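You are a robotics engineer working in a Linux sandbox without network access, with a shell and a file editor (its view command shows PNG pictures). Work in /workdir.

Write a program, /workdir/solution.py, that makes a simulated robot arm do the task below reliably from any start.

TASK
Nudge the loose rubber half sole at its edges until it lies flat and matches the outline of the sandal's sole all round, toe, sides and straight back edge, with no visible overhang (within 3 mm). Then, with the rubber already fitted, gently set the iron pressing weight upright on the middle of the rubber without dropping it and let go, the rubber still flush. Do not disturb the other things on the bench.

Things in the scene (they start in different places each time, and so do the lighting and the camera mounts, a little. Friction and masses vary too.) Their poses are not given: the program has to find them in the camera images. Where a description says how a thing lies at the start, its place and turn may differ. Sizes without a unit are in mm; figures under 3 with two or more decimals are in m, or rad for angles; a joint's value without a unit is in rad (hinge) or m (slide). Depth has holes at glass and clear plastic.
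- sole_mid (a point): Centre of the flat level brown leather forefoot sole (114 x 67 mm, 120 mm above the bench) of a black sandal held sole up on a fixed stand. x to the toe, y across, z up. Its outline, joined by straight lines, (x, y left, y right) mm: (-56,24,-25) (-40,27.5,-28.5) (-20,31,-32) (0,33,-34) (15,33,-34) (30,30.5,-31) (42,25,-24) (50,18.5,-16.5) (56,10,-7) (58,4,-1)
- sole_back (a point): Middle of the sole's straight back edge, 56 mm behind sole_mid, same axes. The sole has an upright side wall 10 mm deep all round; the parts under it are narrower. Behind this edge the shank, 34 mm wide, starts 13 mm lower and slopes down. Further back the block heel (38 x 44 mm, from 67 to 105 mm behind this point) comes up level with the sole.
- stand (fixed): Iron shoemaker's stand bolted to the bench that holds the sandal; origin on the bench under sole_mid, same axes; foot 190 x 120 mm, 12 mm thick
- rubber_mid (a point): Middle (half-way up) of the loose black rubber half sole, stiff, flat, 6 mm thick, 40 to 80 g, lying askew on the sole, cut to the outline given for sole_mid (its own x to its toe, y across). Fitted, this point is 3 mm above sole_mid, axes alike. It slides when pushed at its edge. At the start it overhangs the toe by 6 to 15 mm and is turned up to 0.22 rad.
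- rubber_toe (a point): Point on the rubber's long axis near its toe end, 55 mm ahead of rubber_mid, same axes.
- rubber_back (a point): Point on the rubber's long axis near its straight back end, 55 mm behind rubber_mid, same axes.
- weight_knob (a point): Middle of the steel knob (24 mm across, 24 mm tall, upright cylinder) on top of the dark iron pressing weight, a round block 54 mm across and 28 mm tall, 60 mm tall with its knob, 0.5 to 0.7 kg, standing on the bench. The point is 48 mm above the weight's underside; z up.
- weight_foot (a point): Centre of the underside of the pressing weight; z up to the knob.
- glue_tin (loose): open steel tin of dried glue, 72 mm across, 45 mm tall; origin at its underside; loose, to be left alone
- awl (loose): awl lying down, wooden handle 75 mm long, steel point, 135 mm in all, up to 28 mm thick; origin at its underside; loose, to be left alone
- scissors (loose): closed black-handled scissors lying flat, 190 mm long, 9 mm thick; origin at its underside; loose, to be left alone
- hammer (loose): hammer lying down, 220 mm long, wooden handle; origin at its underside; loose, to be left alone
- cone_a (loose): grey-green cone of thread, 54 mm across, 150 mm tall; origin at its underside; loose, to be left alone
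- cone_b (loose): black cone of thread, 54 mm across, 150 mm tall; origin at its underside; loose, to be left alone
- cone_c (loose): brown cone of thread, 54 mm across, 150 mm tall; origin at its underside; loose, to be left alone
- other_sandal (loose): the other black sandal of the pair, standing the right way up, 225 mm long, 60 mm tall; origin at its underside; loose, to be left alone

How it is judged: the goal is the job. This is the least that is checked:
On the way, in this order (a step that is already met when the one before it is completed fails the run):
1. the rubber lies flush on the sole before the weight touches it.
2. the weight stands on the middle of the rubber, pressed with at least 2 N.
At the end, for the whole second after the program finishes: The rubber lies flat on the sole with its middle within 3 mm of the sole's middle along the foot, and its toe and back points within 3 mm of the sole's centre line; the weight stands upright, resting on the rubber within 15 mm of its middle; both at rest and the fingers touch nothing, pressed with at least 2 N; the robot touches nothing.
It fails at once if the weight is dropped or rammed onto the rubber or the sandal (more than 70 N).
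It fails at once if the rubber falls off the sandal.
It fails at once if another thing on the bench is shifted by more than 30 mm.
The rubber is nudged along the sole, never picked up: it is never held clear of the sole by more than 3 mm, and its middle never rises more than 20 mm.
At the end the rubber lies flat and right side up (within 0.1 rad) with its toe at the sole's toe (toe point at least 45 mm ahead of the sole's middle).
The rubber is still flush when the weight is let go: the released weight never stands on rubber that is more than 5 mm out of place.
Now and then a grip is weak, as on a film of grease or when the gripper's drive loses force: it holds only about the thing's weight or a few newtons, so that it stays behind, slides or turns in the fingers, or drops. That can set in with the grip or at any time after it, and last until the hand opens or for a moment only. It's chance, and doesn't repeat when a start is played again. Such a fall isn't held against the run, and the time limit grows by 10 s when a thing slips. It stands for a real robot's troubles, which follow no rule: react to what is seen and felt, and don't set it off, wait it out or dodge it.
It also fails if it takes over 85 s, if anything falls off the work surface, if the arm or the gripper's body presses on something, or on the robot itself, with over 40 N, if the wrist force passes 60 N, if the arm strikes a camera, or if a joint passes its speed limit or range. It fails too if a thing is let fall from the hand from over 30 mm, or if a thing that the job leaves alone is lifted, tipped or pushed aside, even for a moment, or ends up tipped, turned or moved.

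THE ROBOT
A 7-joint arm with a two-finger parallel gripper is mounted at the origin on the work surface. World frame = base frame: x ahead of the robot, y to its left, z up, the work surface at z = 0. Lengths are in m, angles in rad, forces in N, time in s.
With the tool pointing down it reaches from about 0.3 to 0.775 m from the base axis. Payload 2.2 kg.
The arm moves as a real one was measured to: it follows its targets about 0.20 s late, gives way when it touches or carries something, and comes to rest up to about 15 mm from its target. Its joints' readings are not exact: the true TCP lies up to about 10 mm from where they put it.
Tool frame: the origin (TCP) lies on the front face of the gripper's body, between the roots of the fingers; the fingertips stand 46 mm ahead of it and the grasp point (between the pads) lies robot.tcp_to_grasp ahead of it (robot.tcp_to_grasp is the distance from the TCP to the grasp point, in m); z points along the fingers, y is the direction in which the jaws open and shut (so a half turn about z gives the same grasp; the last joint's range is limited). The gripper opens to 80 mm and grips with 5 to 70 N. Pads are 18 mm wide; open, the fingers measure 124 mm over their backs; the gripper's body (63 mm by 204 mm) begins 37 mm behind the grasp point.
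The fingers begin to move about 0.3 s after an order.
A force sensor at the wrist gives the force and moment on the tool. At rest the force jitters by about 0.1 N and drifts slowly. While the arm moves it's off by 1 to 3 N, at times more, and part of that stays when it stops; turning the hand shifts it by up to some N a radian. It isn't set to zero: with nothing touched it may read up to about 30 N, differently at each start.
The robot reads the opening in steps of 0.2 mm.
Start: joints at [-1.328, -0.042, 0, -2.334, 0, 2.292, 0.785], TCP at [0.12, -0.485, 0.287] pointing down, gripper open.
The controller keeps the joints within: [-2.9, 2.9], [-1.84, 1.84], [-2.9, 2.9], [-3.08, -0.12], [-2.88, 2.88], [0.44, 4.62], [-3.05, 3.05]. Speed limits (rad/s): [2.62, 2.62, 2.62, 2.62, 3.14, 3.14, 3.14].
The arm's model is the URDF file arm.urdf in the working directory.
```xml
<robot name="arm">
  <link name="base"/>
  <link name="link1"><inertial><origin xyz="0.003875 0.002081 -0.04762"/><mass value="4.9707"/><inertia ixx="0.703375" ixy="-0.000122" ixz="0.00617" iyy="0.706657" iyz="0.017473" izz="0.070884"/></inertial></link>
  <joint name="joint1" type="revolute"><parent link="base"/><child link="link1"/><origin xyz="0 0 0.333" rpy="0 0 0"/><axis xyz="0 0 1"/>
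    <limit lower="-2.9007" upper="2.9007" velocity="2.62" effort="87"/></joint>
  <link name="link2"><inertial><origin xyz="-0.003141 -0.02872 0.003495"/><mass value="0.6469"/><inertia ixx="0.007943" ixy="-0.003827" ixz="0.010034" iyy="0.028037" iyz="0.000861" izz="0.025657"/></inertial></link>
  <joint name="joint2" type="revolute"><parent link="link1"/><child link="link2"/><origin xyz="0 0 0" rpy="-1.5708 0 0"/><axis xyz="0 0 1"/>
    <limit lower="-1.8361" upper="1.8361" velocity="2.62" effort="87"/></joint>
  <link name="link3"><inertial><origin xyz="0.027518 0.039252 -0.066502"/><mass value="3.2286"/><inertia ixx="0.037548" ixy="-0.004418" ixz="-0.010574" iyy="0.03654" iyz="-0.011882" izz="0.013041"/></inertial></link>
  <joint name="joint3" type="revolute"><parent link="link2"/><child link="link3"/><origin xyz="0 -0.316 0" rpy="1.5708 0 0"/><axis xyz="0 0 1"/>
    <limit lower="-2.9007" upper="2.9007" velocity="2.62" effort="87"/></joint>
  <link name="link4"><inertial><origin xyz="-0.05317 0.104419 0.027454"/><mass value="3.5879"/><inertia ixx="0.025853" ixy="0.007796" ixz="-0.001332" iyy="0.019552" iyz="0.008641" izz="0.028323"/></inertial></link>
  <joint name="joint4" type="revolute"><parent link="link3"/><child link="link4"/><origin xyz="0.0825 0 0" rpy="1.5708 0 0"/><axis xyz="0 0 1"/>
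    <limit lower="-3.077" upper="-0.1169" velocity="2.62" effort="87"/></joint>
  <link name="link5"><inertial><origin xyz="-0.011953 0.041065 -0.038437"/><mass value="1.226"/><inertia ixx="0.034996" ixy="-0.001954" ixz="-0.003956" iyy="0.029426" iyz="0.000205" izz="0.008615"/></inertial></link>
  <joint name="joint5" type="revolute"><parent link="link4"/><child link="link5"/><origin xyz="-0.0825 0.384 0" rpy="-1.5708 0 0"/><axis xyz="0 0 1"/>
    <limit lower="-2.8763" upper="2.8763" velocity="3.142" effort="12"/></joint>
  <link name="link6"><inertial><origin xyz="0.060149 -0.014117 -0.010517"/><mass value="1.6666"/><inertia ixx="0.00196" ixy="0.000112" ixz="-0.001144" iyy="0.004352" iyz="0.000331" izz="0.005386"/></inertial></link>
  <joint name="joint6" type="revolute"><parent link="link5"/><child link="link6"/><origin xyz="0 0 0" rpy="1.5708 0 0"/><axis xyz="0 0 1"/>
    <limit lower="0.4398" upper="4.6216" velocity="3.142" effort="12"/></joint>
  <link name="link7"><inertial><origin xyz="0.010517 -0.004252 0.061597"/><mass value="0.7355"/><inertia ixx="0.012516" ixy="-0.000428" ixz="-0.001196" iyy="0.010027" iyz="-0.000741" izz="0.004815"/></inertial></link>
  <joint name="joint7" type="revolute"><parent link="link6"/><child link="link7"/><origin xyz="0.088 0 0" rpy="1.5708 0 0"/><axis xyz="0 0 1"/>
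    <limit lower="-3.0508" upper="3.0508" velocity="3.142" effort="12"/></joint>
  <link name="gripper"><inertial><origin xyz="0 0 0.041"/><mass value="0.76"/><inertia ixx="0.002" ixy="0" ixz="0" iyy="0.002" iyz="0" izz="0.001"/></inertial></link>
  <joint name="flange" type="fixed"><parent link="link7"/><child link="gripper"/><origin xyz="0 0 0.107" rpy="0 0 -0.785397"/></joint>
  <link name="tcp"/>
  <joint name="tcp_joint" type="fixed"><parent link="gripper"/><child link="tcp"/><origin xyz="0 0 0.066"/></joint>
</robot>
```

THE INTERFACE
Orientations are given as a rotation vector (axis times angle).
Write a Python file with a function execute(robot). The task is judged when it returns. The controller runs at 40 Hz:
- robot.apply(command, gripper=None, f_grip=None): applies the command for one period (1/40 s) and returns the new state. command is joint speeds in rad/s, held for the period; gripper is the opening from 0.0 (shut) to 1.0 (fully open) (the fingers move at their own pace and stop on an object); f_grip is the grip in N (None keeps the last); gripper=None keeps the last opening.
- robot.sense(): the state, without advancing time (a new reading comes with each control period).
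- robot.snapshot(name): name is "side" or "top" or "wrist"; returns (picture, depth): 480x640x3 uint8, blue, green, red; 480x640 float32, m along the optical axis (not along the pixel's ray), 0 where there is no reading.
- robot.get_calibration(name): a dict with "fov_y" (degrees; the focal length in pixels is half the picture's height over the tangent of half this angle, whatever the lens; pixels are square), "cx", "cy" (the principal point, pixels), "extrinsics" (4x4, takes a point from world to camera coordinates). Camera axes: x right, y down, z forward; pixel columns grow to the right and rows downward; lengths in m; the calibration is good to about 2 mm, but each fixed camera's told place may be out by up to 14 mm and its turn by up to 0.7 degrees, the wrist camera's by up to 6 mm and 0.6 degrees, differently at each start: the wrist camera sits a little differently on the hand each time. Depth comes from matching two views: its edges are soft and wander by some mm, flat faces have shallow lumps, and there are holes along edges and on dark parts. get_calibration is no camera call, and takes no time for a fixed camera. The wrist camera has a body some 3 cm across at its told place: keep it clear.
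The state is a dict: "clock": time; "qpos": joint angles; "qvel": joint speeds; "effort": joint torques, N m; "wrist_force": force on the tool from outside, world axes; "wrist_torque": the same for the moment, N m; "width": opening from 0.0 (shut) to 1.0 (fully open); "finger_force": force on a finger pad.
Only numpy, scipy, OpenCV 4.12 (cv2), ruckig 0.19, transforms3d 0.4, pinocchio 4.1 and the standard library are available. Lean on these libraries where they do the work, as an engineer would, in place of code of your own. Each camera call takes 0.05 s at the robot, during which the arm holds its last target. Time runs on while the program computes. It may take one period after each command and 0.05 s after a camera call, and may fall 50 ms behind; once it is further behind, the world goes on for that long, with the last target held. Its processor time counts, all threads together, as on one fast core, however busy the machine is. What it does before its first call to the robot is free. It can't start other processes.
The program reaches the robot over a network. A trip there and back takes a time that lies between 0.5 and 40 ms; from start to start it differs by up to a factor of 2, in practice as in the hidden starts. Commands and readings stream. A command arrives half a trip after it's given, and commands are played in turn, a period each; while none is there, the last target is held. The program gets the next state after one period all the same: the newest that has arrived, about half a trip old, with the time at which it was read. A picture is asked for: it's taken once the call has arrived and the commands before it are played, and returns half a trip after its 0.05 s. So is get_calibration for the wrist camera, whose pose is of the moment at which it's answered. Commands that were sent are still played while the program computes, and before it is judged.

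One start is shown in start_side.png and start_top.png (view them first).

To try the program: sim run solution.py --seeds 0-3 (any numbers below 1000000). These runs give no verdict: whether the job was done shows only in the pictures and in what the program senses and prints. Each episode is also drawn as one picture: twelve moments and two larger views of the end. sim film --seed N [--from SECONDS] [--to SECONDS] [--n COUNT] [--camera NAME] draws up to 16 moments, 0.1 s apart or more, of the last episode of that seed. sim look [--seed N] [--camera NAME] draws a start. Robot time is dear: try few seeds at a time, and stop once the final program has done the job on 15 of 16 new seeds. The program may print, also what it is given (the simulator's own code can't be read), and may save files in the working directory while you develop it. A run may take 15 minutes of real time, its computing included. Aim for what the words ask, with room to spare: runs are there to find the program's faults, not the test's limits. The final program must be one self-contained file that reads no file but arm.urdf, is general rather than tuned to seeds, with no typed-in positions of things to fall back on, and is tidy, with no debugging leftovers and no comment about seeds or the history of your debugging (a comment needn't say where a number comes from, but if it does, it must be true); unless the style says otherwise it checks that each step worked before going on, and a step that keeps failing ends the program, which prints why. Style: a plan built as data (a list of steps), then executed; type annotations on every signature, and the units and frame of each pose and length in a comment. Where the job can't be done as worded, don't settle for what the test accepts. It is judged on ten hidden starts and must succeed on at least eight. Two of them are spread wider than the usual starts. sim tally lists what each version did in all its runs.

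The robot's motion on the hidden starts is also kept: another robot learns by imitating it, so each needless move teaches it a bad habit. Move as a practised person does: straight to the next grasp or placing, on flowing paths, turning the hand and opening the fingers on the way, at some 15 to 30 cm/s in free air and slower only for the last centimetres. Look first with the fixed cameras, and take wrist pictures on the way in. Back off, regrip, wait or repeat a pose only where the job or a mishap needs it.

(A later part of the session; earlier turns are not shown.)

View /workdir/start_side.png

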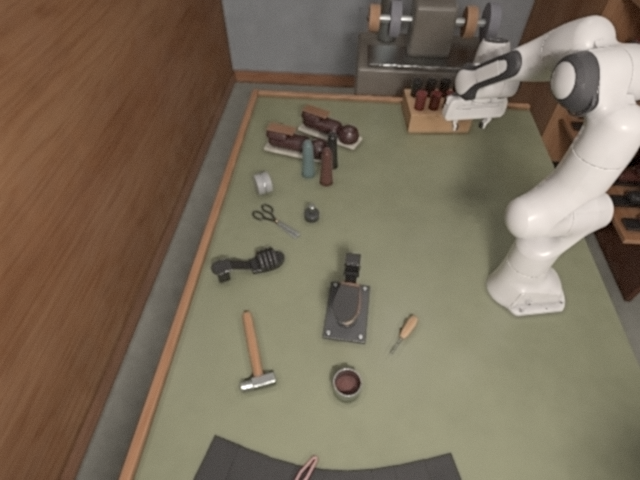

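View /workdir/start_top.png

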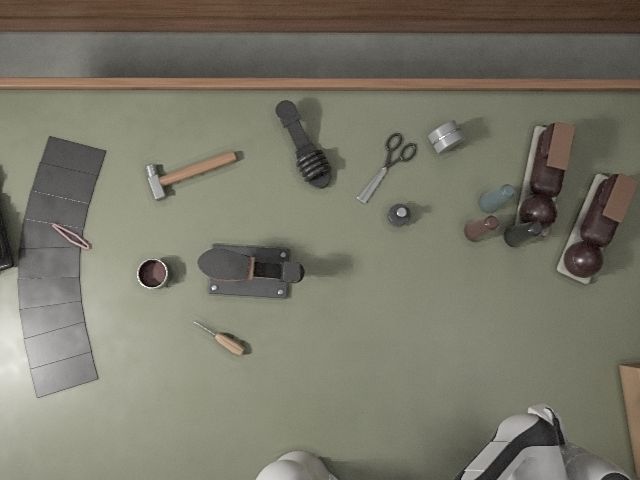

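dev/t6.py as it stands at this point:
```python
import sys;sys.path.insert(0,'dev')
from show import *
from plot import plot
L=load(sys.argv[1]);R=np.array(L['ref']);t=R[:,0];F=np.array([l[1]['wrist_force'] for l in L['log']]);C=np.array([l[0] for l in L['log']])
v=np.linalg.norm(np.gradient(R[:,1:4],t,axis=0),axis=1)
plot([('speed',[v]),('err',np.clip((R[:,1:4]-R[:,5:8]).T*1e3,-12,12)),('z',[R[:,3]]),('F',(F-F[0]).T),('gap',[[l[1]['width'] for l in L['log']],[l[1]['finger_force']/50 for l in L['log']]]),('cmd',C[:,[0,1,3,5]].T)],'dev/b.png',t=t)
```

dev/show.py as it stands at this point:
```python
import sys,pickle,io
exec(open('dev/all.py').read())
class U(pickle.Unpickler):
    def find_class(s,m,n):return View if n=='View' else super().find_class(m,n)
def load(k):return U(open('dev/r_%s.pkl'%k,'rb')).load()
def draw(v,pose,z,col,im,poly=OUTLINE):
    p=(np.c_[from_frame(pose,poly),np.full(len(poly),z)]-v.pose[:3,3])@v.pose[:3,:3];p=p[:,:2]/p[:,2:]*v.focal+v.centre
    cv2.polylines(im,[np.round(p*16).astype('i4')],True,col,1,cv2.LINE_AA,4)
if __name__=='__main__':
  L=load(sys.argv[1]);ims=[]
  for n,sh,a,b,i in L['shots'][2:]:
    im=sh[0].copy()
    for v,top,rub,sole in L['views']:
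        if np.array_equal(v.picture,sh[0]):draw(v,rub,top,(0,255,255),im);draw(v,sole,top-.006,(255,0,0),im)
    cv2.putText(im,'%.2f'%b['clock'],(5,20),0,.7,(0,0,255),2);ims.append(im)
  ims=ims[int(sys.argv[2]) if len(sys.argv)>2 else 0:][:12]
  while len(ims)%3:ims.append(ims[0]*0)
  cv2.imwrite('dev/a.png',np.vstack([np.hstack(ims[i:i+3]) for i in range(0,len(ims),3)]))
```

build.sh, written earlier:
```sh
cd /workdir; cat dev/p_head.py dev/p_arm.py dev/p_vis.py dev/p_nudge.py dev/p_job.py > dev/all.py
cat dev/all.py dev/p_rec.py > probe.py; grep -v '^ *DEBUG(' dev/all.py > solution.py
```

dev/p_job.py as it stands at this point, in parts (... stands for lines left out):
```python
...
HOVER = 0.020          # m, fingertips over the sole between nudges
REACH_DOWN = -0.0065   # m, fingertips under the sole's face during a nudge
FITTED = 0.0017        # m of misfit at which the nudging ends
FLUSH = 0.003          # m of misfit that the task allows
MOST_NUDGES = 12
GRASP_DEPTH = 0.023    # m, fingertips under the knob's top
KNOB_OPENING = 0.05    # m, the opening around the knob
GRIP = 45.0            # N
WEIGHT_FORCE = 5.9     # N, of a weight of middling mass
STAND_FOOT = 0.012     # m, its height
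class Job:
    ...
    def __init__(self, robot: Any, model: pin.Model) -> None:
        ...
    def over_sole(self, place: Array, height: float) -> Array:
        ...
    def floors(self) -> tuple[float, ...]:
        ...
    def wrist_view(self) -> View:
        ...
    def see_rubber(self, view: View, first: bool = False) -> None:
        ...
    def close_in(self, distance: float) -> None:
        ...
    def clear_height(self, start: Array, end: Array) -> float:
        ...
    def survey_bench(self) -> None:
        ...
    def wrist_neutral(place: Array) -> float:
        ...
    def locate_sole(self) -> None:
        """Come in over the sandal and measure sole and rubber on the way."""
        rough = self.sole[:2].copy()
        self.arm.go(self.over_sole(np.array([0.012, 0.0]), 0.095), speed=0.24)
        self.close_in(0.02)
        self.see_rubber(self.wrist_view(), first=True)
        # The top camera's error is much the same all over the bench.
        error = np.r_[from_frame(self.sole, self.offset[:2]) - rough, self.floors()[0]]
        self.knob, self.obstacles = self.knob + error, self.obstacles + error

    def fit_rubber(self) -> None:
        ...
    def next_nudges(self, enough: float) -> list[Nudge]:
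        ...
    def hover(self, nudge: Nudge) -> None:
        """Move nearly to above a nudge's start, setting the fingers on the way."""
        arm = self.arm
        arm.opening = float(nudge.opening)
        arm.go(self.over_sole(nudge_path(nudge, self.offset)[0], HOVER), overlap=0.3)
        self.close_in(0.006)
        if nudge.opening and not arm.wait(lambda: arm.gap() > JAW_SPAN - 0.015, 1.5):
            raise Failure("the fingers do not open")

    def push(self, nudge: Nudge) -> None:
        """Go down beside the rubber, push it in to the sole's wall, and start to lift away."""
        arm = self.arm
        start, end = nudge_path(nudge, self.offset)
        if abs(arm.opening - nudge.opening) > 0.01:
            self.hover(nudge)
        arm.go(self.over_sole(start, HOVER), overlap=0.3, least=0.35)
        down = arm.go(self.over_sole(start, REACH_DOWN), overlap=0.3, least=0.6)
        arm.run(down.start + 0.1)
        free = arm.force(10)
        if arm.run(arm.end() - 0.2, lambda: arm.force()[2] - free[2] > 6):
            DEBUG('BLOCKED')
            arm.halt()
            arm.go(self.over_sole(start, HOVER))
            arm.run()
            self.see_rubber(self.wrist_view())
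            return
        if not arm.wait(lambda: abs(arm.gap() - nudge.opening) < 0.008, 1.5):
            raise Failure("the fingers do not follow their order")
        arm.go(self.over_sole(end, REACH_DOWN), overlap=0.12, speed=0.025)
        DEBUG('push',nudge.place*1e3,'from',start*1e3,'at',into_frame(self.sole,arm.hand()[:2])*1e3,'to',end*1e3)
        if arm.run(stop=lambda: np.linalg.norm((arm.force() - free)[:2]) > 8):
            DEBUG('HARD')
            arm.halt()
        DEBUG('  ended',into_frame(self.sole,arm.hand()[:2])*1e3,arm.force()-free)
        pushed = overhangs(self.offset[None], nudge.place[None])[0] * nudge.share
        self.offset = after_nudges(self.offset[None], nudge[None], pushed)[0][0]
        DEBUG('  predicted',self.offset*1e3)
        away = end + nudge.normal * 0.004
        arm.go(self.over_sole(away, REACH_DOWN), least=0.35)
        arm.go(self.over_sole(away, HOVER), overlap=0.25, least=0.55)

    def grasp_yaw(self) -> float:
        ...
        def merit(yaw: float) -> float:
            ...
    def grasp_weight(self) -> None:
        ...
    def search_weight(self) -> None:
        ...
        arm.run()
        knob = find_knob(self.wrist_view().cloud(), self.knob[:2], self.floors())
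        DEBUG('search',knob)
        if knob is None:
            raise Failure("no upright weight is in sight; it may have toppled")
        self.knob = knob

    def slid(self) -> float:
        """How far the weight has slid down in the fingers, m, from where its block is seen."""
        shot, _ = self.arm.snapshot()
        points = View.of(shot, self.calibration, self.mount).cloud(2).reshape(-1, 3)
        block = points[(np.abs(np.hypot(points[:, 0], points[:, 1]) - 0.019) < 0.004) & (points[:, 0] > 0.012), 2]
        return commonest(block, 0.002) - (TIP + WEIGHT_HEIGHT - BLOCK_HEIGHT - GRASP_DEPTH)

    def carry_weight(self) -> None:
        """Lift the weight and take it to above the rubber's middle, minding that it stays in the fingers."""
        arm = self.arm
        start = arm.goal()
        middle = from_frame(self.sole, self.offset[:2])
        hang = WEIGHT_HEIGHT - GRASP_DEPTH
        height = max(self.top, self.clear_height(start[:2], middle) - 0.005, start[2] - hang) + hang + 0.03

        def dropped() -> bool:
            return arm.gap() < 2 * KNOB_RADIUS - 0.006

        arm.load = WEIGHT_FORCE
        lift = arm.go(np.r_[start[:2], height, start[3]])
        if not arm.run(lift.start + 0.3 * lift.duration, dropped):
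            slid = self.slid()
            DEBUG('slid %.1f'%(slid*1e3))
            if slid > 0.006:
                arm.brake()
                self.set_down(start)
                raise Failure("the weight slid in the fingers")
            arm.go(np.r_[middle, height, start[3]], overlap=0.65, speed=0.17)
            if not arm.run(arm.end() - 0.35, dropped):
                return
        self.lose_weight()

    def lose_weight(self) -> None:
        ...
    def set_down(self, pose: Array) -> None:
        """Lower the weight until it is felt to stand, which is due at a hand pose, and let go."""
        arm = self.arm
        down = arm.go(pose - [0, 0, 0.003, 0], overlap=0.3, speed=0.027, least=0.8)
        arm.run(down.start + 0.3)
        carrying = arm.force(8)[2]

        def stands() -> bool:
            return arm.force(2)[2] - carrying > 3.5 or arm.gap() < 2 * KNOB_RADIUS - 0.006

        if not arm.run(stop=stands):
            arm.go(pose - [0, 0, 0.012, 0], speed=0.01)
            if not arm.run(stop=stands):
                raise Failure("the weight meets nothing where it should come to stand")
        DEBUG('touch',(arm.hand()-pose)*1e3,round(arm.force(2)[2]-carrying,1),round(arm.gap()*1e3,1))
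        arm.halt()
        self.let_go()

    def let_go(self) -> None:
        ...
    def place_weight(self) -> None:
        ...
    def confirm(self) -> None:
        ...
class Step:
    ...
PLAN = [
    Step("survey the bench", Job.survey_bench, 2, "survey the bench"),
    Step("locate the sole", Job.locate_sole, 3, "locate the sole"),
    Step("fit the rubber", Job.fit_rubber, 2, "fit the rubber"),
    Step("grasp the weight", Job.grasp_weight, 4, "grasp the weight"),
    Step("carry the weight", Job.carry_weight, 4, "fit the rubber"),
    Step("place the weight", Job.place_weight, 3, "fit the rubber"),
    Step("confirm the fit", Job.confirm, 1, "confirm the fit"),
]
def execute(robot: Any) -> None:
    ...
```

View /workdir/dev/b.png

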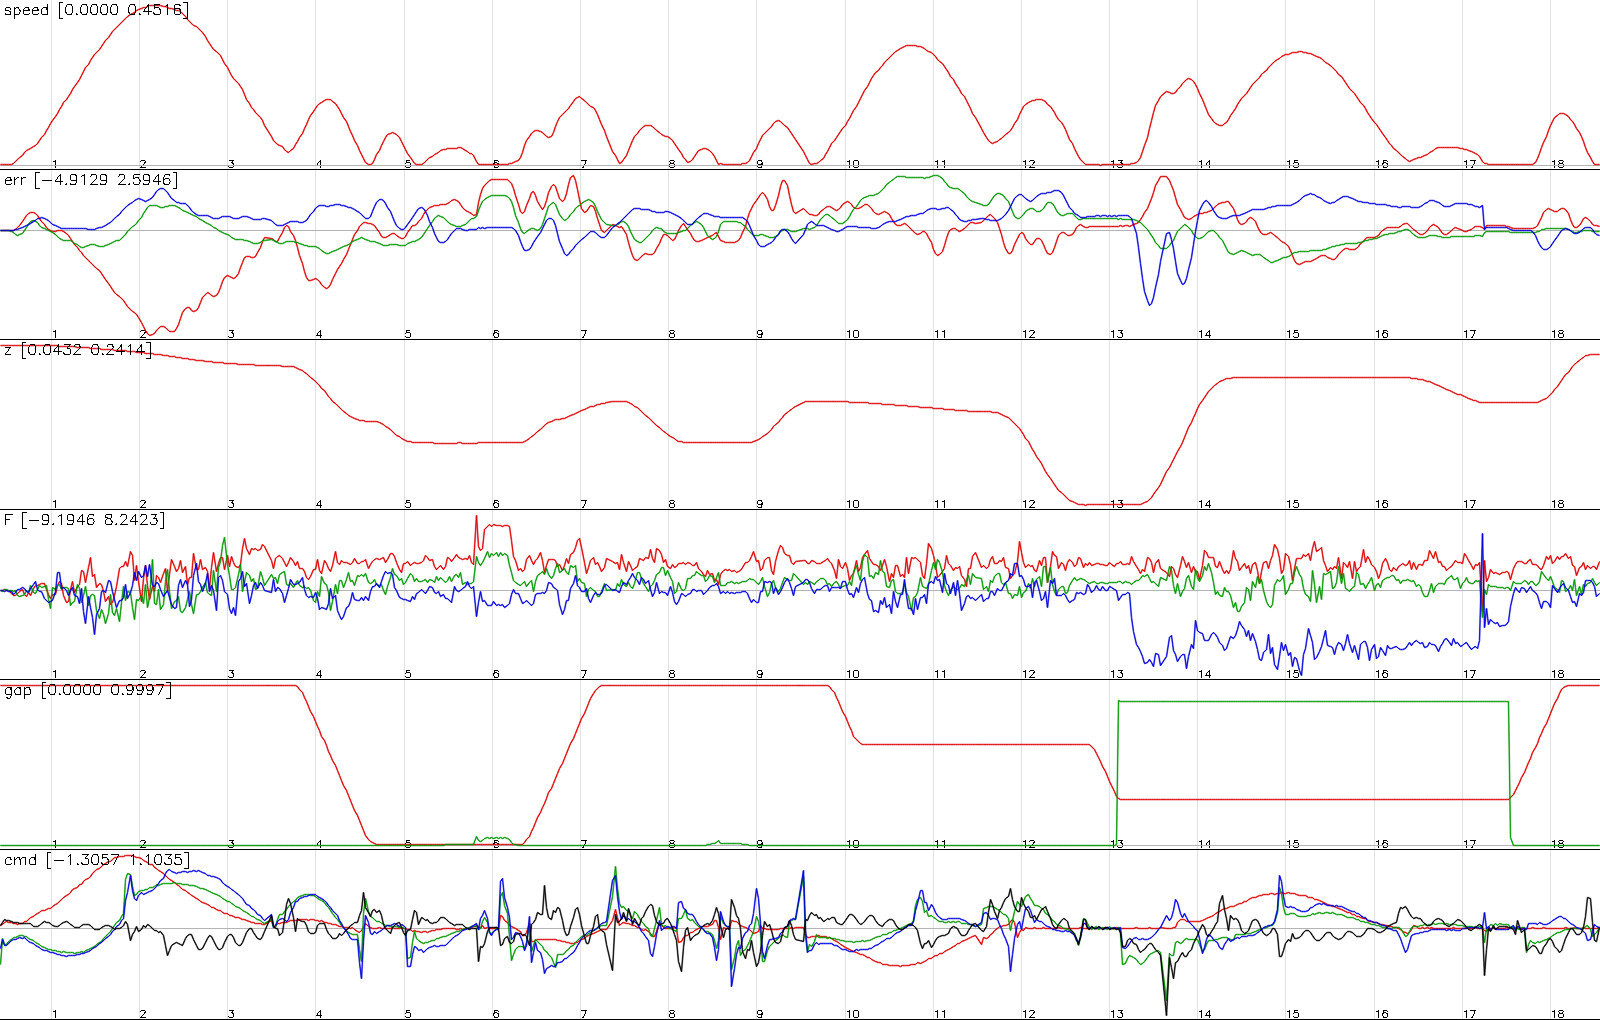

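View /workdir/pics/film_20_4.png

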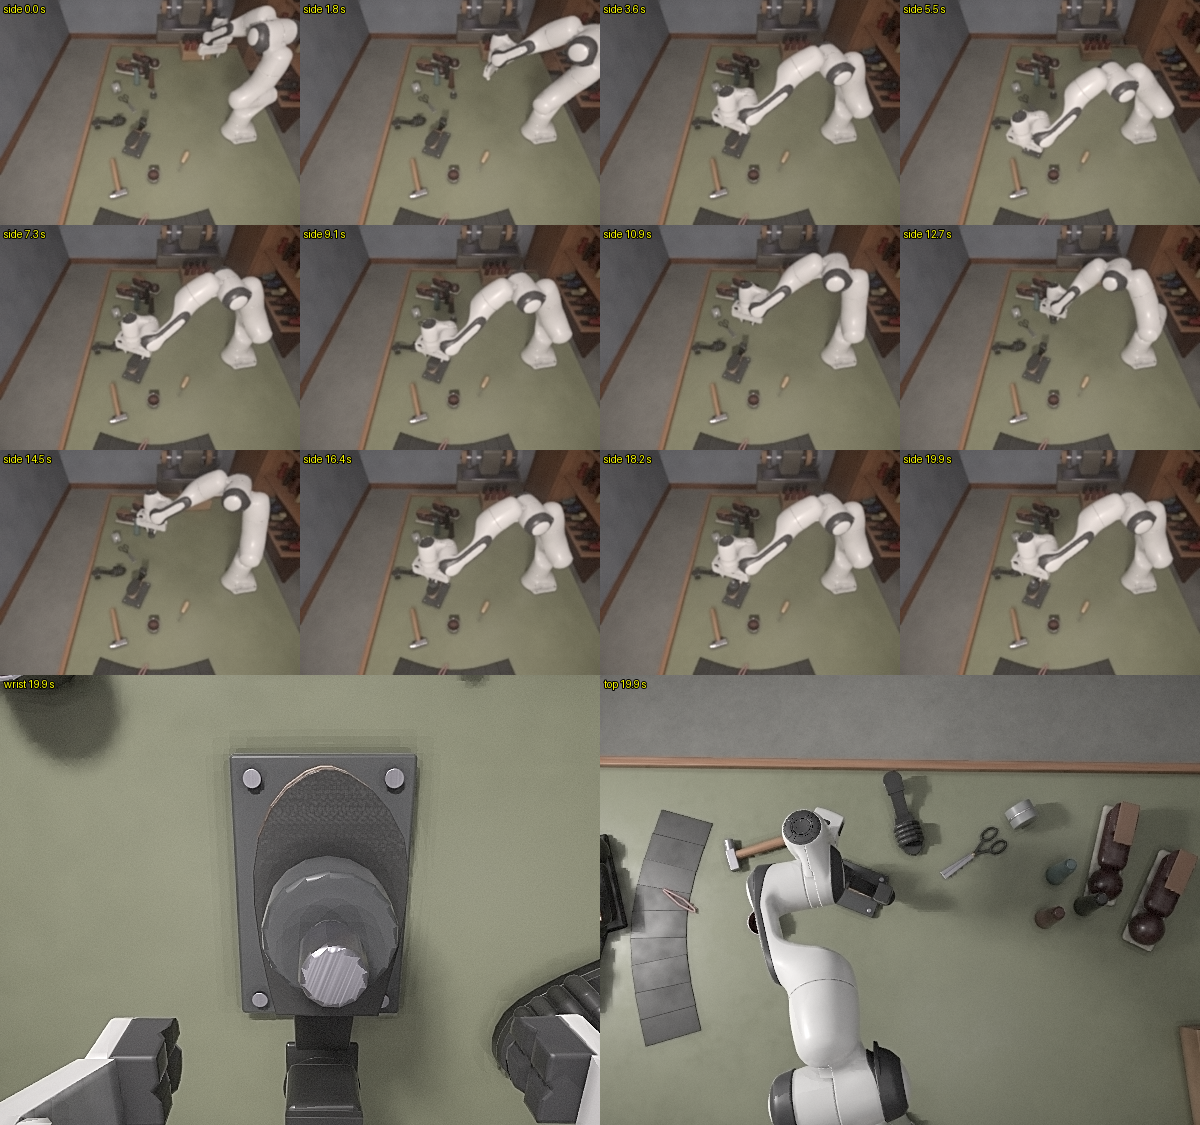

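```bash
cd /workdir; python3 - <<'E'
s=open('dev/p_job.py').read()
def R(a,b):
    global s
    assert a in s,a
    s=s.replace(a,b)
R("0.095), speed=0.24)","0.095), speed=0.19)")
R('''        self.close_in(0.006)
        if nudge.opening and not''','''        self.close_in(0.008 if nudge.opening else 0.015)
        if nudge.opening and not''')
R('''        arm.go(self.over_sole(start, HOVER), overlap=0.3, least=0.35)
        down = arm.go(self.over_sole(start, REACH_DOWN), overlap=0.3, least=0.6)
''','''        above_start = self.over_sole(start, HOVER)
        if np.abs(above_start - arm.goal()).max() > 0.0003:
            arm.go(above_start, overlap=0.3, least=0.3)
        down = arm.go(self.over_sole(start, REACH_DOWN), overlap=0.3, least=0.6)
''')
R('''            arm.go(self.over_sole(start, HOVER))
''','''            arm.go(above_start)
''')
R("if arm.run(stop=lambda: np.linalg.norm((arm.force() - free)[:2]) > 8):","if arm.run(arm.end() - 0.06, lambda: np.linalg.norm((arm.force() - free)[:2]) > 8):")
R("arm.go(self.over_sole(away, REACH_DOWN), least=0.35)","arm.go(self.over_sole(away, REACH_DOWN), overlap=0.05, least=0.35)")
R('''            return arm.force(2)[2] - carrying > 3.5 or arm.gap() < 2 * KNOB_RADIUS - 0.006
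''','''            # The force alone could mislead: the hand must also be at the due height, or be held back.
            height = arm.hand()[2]
            stopped = height < pose[2] + 0.002 or height > arm.path(arm.time)[0, 2] + 0.004
            return (stopped and arm.force(2)[2] - carrying > 3.0) or self.dropped()
''')
R("pose - [0, 0, 0.003, 0]","pose - [0, 0, 0.002, 0]")
R('''        def dropped() -> bool:
            return arm.gap() < 2 * KNOB_RADIUS - 0.006

''','')
R(", dropped)",", self.dropped)")
R('''    def slid(self)''','''    def dropped(self) -> bool:
        """The fingers have closed past the knob's width."""
        return self.arm.gap() < 2 * KNOB_RADIUS - 0.006

    def slid(self)''')
R("+ hang + 0.03\n\n\n","+ hang + 0.03\n\n") if "+ hang + 0.03\n\n\n" in s else 0
open('dev/p_job.py','w').write(s)
E
sh dev/build.sh
cat > dev/inj.py <<'E'
_app=_Rec.apply
_I=dict(t=None)
def _a(s,c,gripper=None,f_grip=None):
    st=s.r.sense()
    if _I['t'] is None and st['finger_force']>30 and st['width']>.2:_I['t']=st['clock']
    if _I['t'] is not None and T0<=st['clock']-_I['t']<T1: gripper=GG;f_grip=FF
    return _app(s,c,gripper=gripper,f_grip=f_grip)
_Rec.apply=_a
E
mk(){ (cat probe.py; echo "T0,T1,GG,FF=$2"; cat dev/inj.py) > $1; }
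mk inj_a.py "0,0.5,.32,5"; mk inj_b.py "1.2,1.5,.32,5"; mk inj_c.py "2.6,2.9,.32,5"
F='grep -v -e plan -e push -e ended -e predicted'
sim run inj_a.py --seeds 8 | $F; sim run inj_b.py --seeds 9-10 | $F; sim run inj_c.py --seeds 4 | $F
```

```text
seed 8: ran (21.07 s, 0.43 s of it while the program computed)
  peaks (forces smoothed over 0.04 s; joint_speed as a share of its limit): {'wrist_N': 7.43, 'joint_speed': 0.37}
  printed:
    0.00 weights [(array([0.4, 0.3]), 0.05), (array([0.3, 0.2]), 0.25)] 0.9943910241127014
    4.48 see top 131.9 [ 591.9  235.  1786.2] 133 50 offset [ 14.   -1.4 -51.6] misfit 15.7
    8.18 see top 132.2 [ 591.8  235.1 1786.7] 119 0 offset [ 0.  -0.8 -5.7] misfit 1.1
    9.36 knob [433.9 302.6  64.8] [ 0.9 -5.  -1.2] turn 0.3
    10.99 grip 23.1 44.93148051202297 [  0.1  -0.1 -22.4]
    11.47 slid 30.9
    11.99 touch [  1.2   0.7 100.   -0.4] -1.6 12.5
    Could not carry the weight: the weight slid in the fingers.
    12.69 knob [435.1 304.3  64.8] [1.3 1.6 0. ] turn 0.3
    14.97 grip 23.1 44.985463209450245 [  0.7  -0.4 -22.4]
    15.44 slid 0.4
    18.32 touch [ 0.2  0.2  0.7 -0.3] 3.4 23.0
    19.64 see top 132.1 [ 591.8  235.1 1786.7] 93 0 offset [-0.2 -0.4 -6.8] misfit 0.9
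    19.64 astray 1.7
    Done: the weight stands on the rubber, which is flush within 0.9 mm.
    rec 83267
seed 8 drawn, picture: /workdir/pics/film_21_8.png
1 run
seed 9: ran (28.55 s, 0.42 s of it while the program computed)
  peaks (forces smoothed over 0.04 s; joint_speed as a share of its limit): {'wrist_N': 8.44, 'joint_speed': 0.29}
  printed:
    0.00 weights [(array([0.5, 0.3]), 0.05), (array([0.3, 0.2]), 0.25)] 0.9963883757591248
    3.72 see top 132.1 [ 659.8  -55.2 1793.1] 93 78 offset [ 12.2   6.4 184.4] misfit 21.8
    7.09 see top 132.3 [ 660.3  -55.  1791.8] 54 26 offset [-0.3  2.5 69.3] misfit 6.6
    9.24 see top 132.4 [ 660.3  -55.  1791.8] 139 0 offset [-0.7  0.9 -6.8] misfit 1.5
    11.24 knob [508.8 290.2  65. ] [11.3 -5.1 -1. ] turn 0.0
    12.87 grip 23.1 44.95427280664444 [  0.1  -0.4 -22.3]
    13.34 slid 0.1
    14.79 LOST [ 598.1   84.8  205.9 1791.1]
    16.29 search None
    Could not carry the weight: no upright weight is in sight; it may have toppled.
    19.00 search None
    Could not grasp the weight: no upright weight is in sight; it may have toppled.
    21.70 search None
    Could not grasp the weight: no upright weight is in sight; it may have toppled.
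    24.40 search None
    Could not grasp the weight: no upright weight is in sight; it may have toppled.
    27.10 search None
    Could not grasp the weight: no upright weight is in sight; it may have toppled.
    Giving up.
    rec 29949
seed 10: ran (21.77 s, 0.26 s of it while the program computed)
  peaks (forces smoothed over 0.04 s; joint_speed as a share of its limit): {'wrist_N': 6.95, 'joint_speed': 0.42}
  printed:
    0.00 weights [(array([0.4, 0.2]), 0.08)] 0.9840392470359802
    3.44 see top 131.2 [ 430.   119.7 1716.5] 80 31 offset [12.7 -0.5 -2.9] misfit 12.8
    6.74 see top 131.0 [ 430.3  119.7 1715.6] 56 0 offset [  1.   -2.5 -61.8] misfit 6.2
    8.94 see top 131.0 [ 430.3  119.7 1715.6] 114 0 offset [  0.1   0.  -23. ] misfit 1.5
    10.09 knob [375.1 260.4  64.8] [-1.5 -8.  -0.4] turn 0.0
    11.72 grip 23.1 44.9540152028203 [  0.3  -0.1 -22.5]
    12.19 LOST [ 377.9  262.    70.9 1715.4]
    13.84 search [0.4 0.3 0.1]
    Could not carry the weight: the weight slipped out of the fingers.
    14.89 knob [376.1 262.4  64.9] [-0.3  1.5 -0.3] turn 0.1
    16.30 grip 23.1 44.98733673244715 [  0.7  -0.5 -22.6]
    16.77 slid 0.6
    19.02 touch [ 0.4  0.   0.9 -0.1] 5.4 23.0
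    20.35 see top 131.4 [ 430.3  119.7 1715.6] 91 0 offset [ -0.3  -0.1 -22.4] misfit 1.4
    20.35 astray 1.4
    Done: the weight stands on the rubber, which is flush within 1.4 mm.
    rec 69703
seed 9 drawn, picture: /workdir/pics/film_23_9.png
seed 10 drawn, picture: /workdir/pics/film_23_10.png
2 run
seed 4: ran (26.56 s, 0.27 s of it while the program computed)
  peaks (forces smoothed over 0.04 s; joint_speed as a share of its limit): {'wrist_N': 8.04, 'joint_speed': 0.33}
  printed:
    0.00 weights [(array([ 0.5, -0.3]), 0.04)] 0.9968603253364563
    4.17 see top 132.4 [ 645.9  133.5 1228. ] 90 44 offset [  12.5   -1.7 -141.2] misfit 17.8
    7.99 see top 132.3 [ 645.7  133.6 1226.6] 125 1 offset [  0.6   2.  -38.6] misfit 4.5
    10.07 see top 132.8 [ 645.7  133.6 1226.6] 114 0 offset [0.  0.1 1.4] misfit 0.1
    12.10 knob [ 532.5 -313.5   65.4] [ 2.8 -8.3 -1. ] turn 0.0
    13.72 grip 23.1 45.01119654625654 [  0.2   0.5 -22.3]
    14.20 slid 0.7
    17.23 touch [ 1.  -0.1 32.5  0.6] 0.5 1.8
    18.77 LOST [ 646.9  133.6  261.9 1227.2]
    19.70 search None
    Could not place the weight: no upright weight is in sight; it may have toppled.
    21.05 search None
    Could not grasp the weight: no upright weight is in sight; it may have toppled.
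    22.40 search None
    Could not grasp the weight: no upright weight is in sight; it may have toppled.
    23.75 search None
    Could not grasp the weight: no upright weight is in sight; it may have toppled.
    25.10 search None
    Could not grasp the weight: no upright weight is in sight; it may have toppled.
    Giving up.
    rec 39042
seed 4 drawn, picture: /workdir/pics/film_24_4.png
1 run
```

```bash
cd /workdir; sim film --seed 9 --from 13.9 --to 16.2 --n 12 --camera wrist; sim film --seed 4 --from 16.4 --to 18.6 --n 12 --camera wrist; python3 dev/t6.py 69703
```

View /workdir/pics/film_23_9.png

View /workdir/pics/film_24_4.png

View /workdir/dev/b.png

```text
picture: /workdir/pics/part_0_9.png
picture: /workdir/pics/part_1_4.png
```

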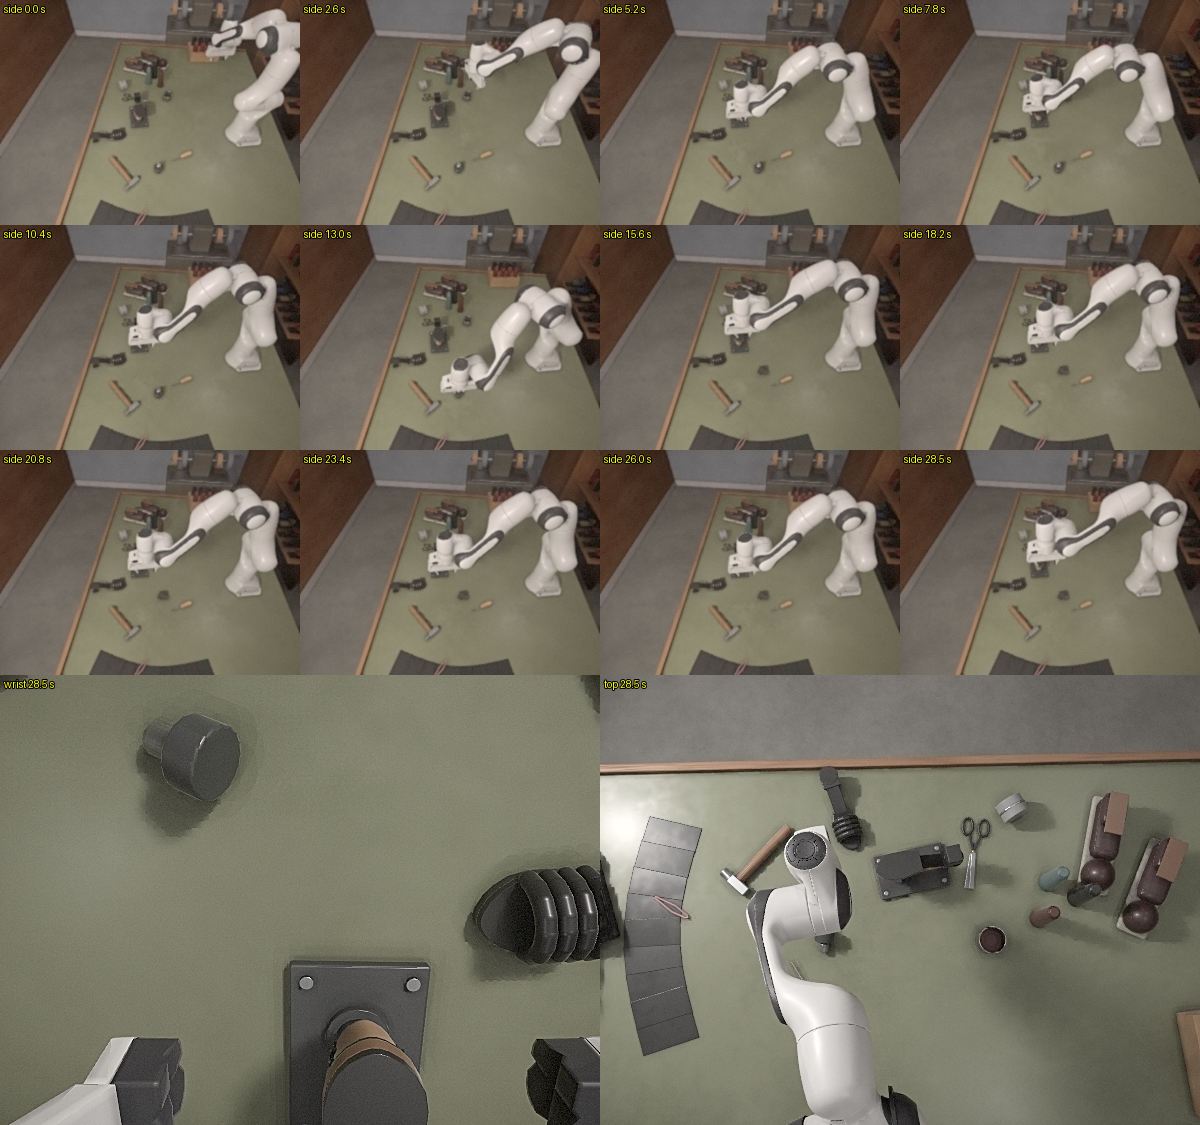

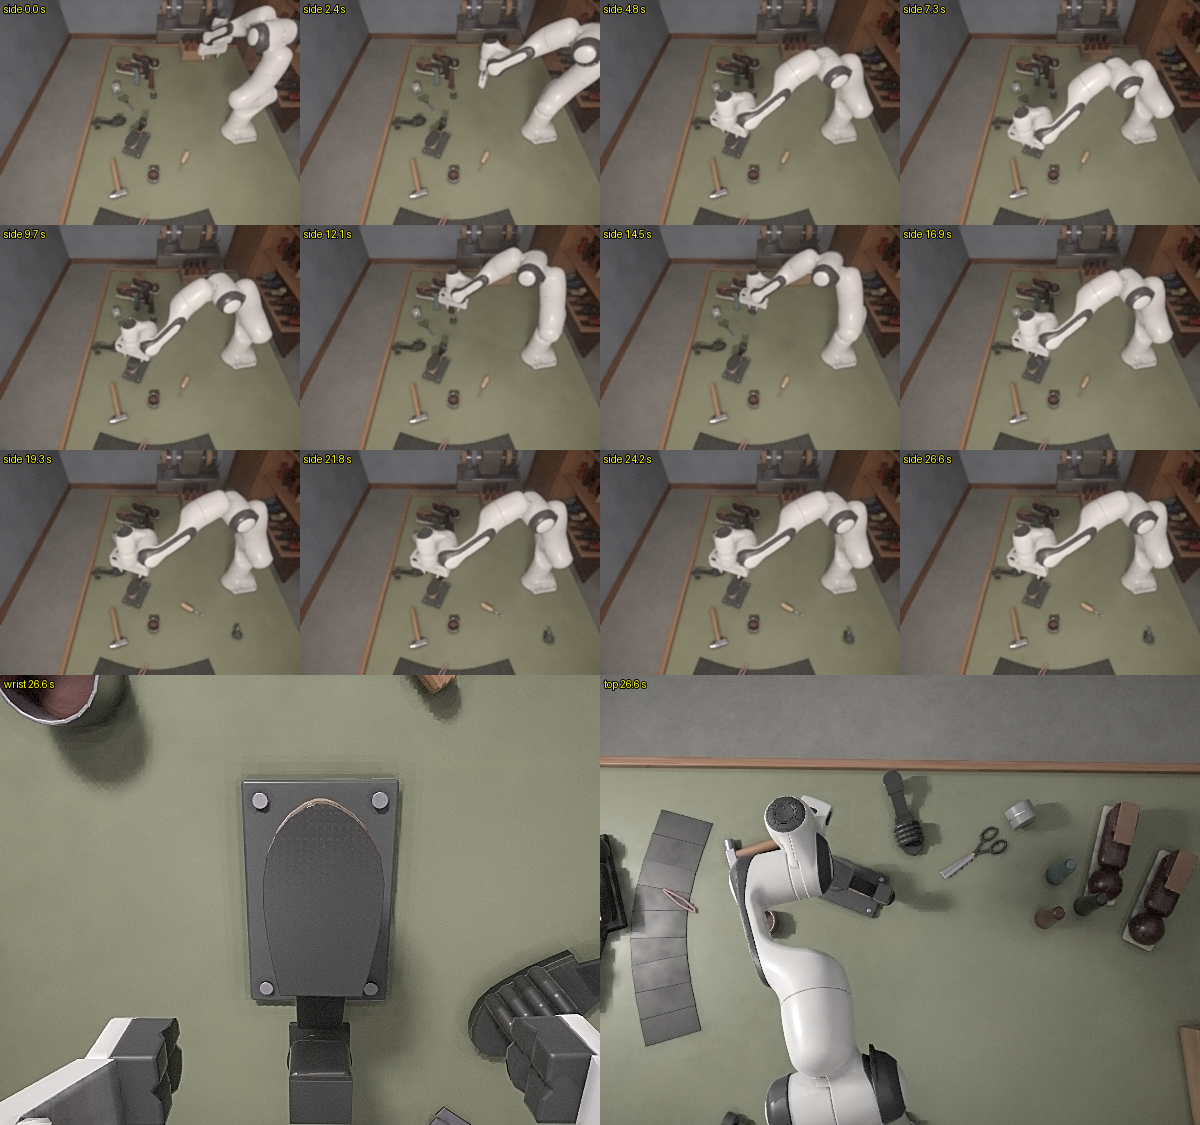

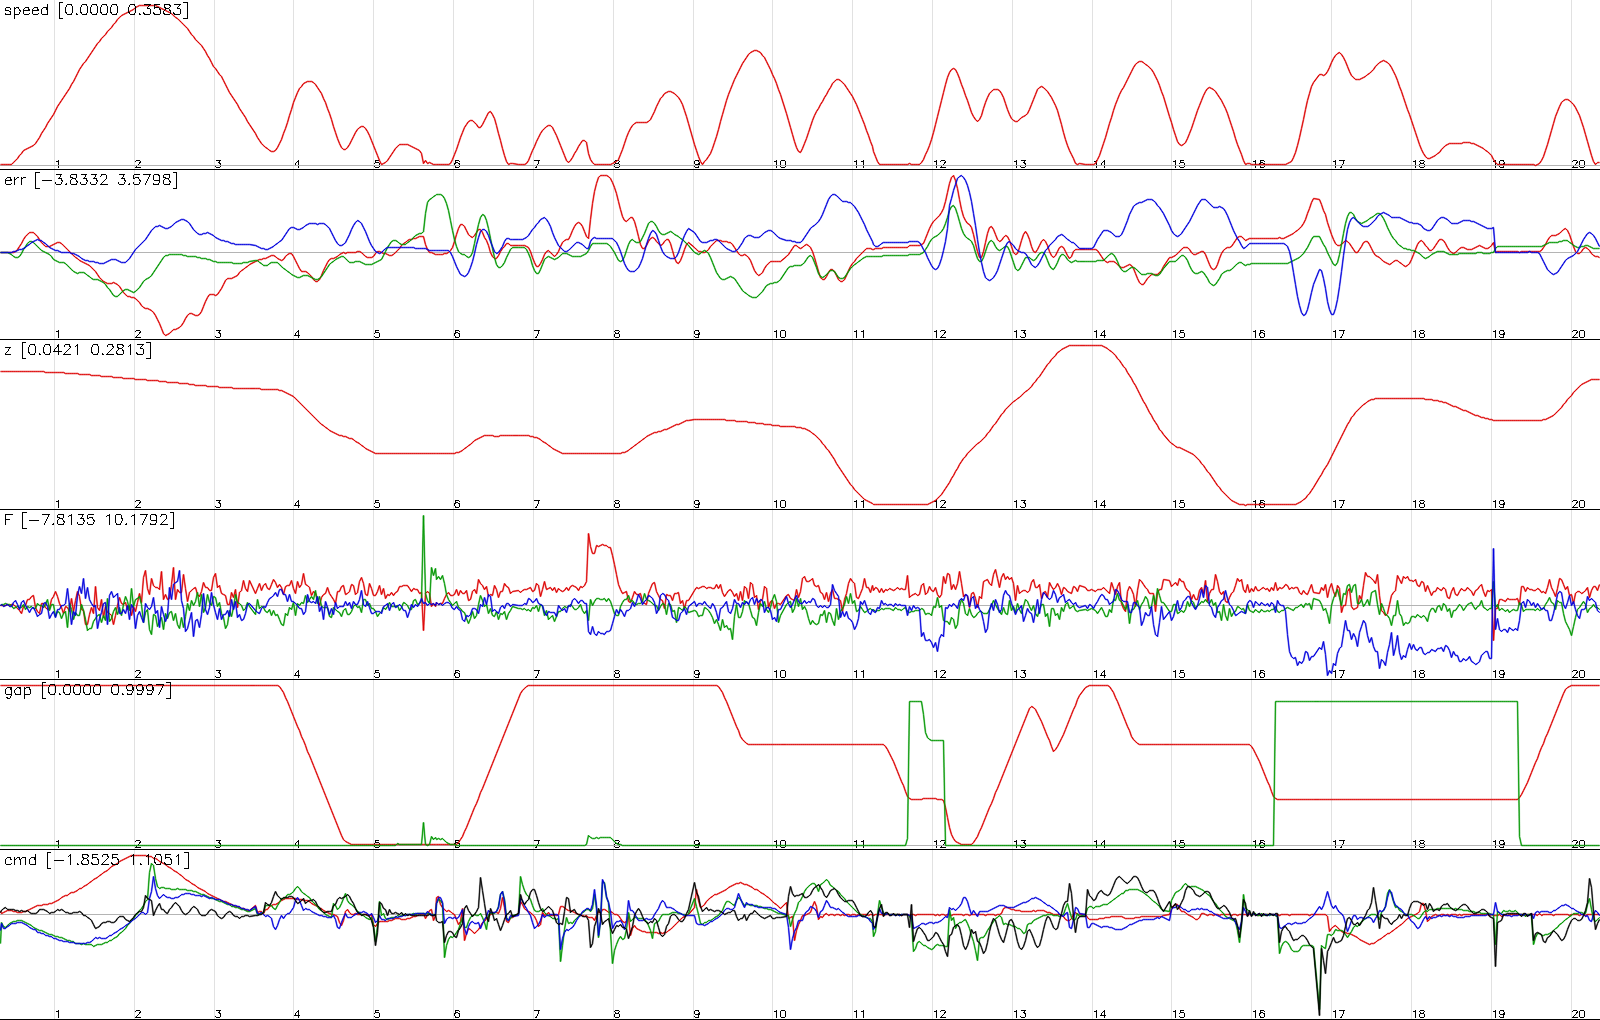

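```bash
cd /workdir; python3 - <<'E'
import sys;sys.path.insert(0,'dev')
from show import *
np.set_printoptions(precision=1,suppress=True)
for k in('69703','29949'):
  for n in load(k)['notes'][:16]:print(*n)
E
python3 dev/show.py 69703
```

View /workdir/dev/a.png

```text
weights [(array([0.4, 0.2]), 0.08)] 0.9840392470359802
see top 131.2 [ 430.   119.7 1716.5] 80 31 offset [12.7 -0.5 -2.9] misfit 12.8
plan [(58, 1, [-1.0, -0.2], 1.0), (35, -28, [0.6, 1.5], 1.0)]
push [58.   1.5] from [84.7  3.8] at [84.2  4.1] to [65.8 -0.6]
  ended [68.4 -0.9] [-0.9  3.3  0.4]
  predicted [ -0.   -1.2 -40.9]
plan [(35, -28, [0.6, 1.5], 1.0)]
see top 131.0 [ 430.3  119.7 1715.6] 56 0 offset [  1.   -2.5 -61.8] misfit 6.2
plan [(35, -28, [0.2, 1.3], 1.0)]
push [ 35.  -28.1] from [42.4  1.1] at [42.1  1.3] to [44.2 13.4]
  ended [44.1  9.8] [ 4.7  1.1 -3.4]
  predicted [-0.1  0.2 -0.1]
see top 131.0 [ 430.3  119.7 1715.6] 114 0 offset [  0.1   0.  -23. ] misfit 1.5
knob [375.1 260.4  64.8] [-1.5 -8.  -0.4] turn 0.0
grip 23.1 44.9540152028203 [  0.3  -0.1 -22.5]
LOST [ 377.9  262.    70.9 1715.4]
weights [(array([0.5, 0.3]), 0.05), (array([0.3, 0.2]), 0.25)] 0.9963883757591248
see top 132.1 [ 659.8  -55.2 1793.1] 93 78 offset [ 12.2   6.4 184.4] misfit 21.8
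plan [(58, 1, [-1.0, -0.8], 1.0), (23, 31, [0.6, -1.1], 1.0)]
push [58.   1.5] from [83.4 18.6] at [83.1 18.6] to [65.8  4.5]
  ended [66.9  4.8] [-0.2  0.6 -0.1]
  predicted [ 0.1  3.2 82.7]
plan [(23, 31, [0.6, -1.1], 1.0)]
see top 132.3 [ 660.3  -55.  1791.8] 54 26 offset [-0.3  2.5 69.3] misfit 6.6
plan [(23, 31, [0.6, -1.1], 1.0)]
push [23.  31.7] from [26.7  1.2] at [27.1  1.8] to [32.8 -9.7]
  ended [33.  -9.5] [-1.2  0.   0.8]
  predicted [-0.2 -0.2  1.4]
see top 132.4 [ 660.3  -55.  1791.8] 139 0 offset [-0.7  0.9 -6.8] misfit 1.5
knob [508.8 290.2  65. ] [11.3 -5.1 -1. ] turn 0.0
grip 23.1 44.95427280664444 [  0.1  -0.4 -22.3]
slid 0.1
```

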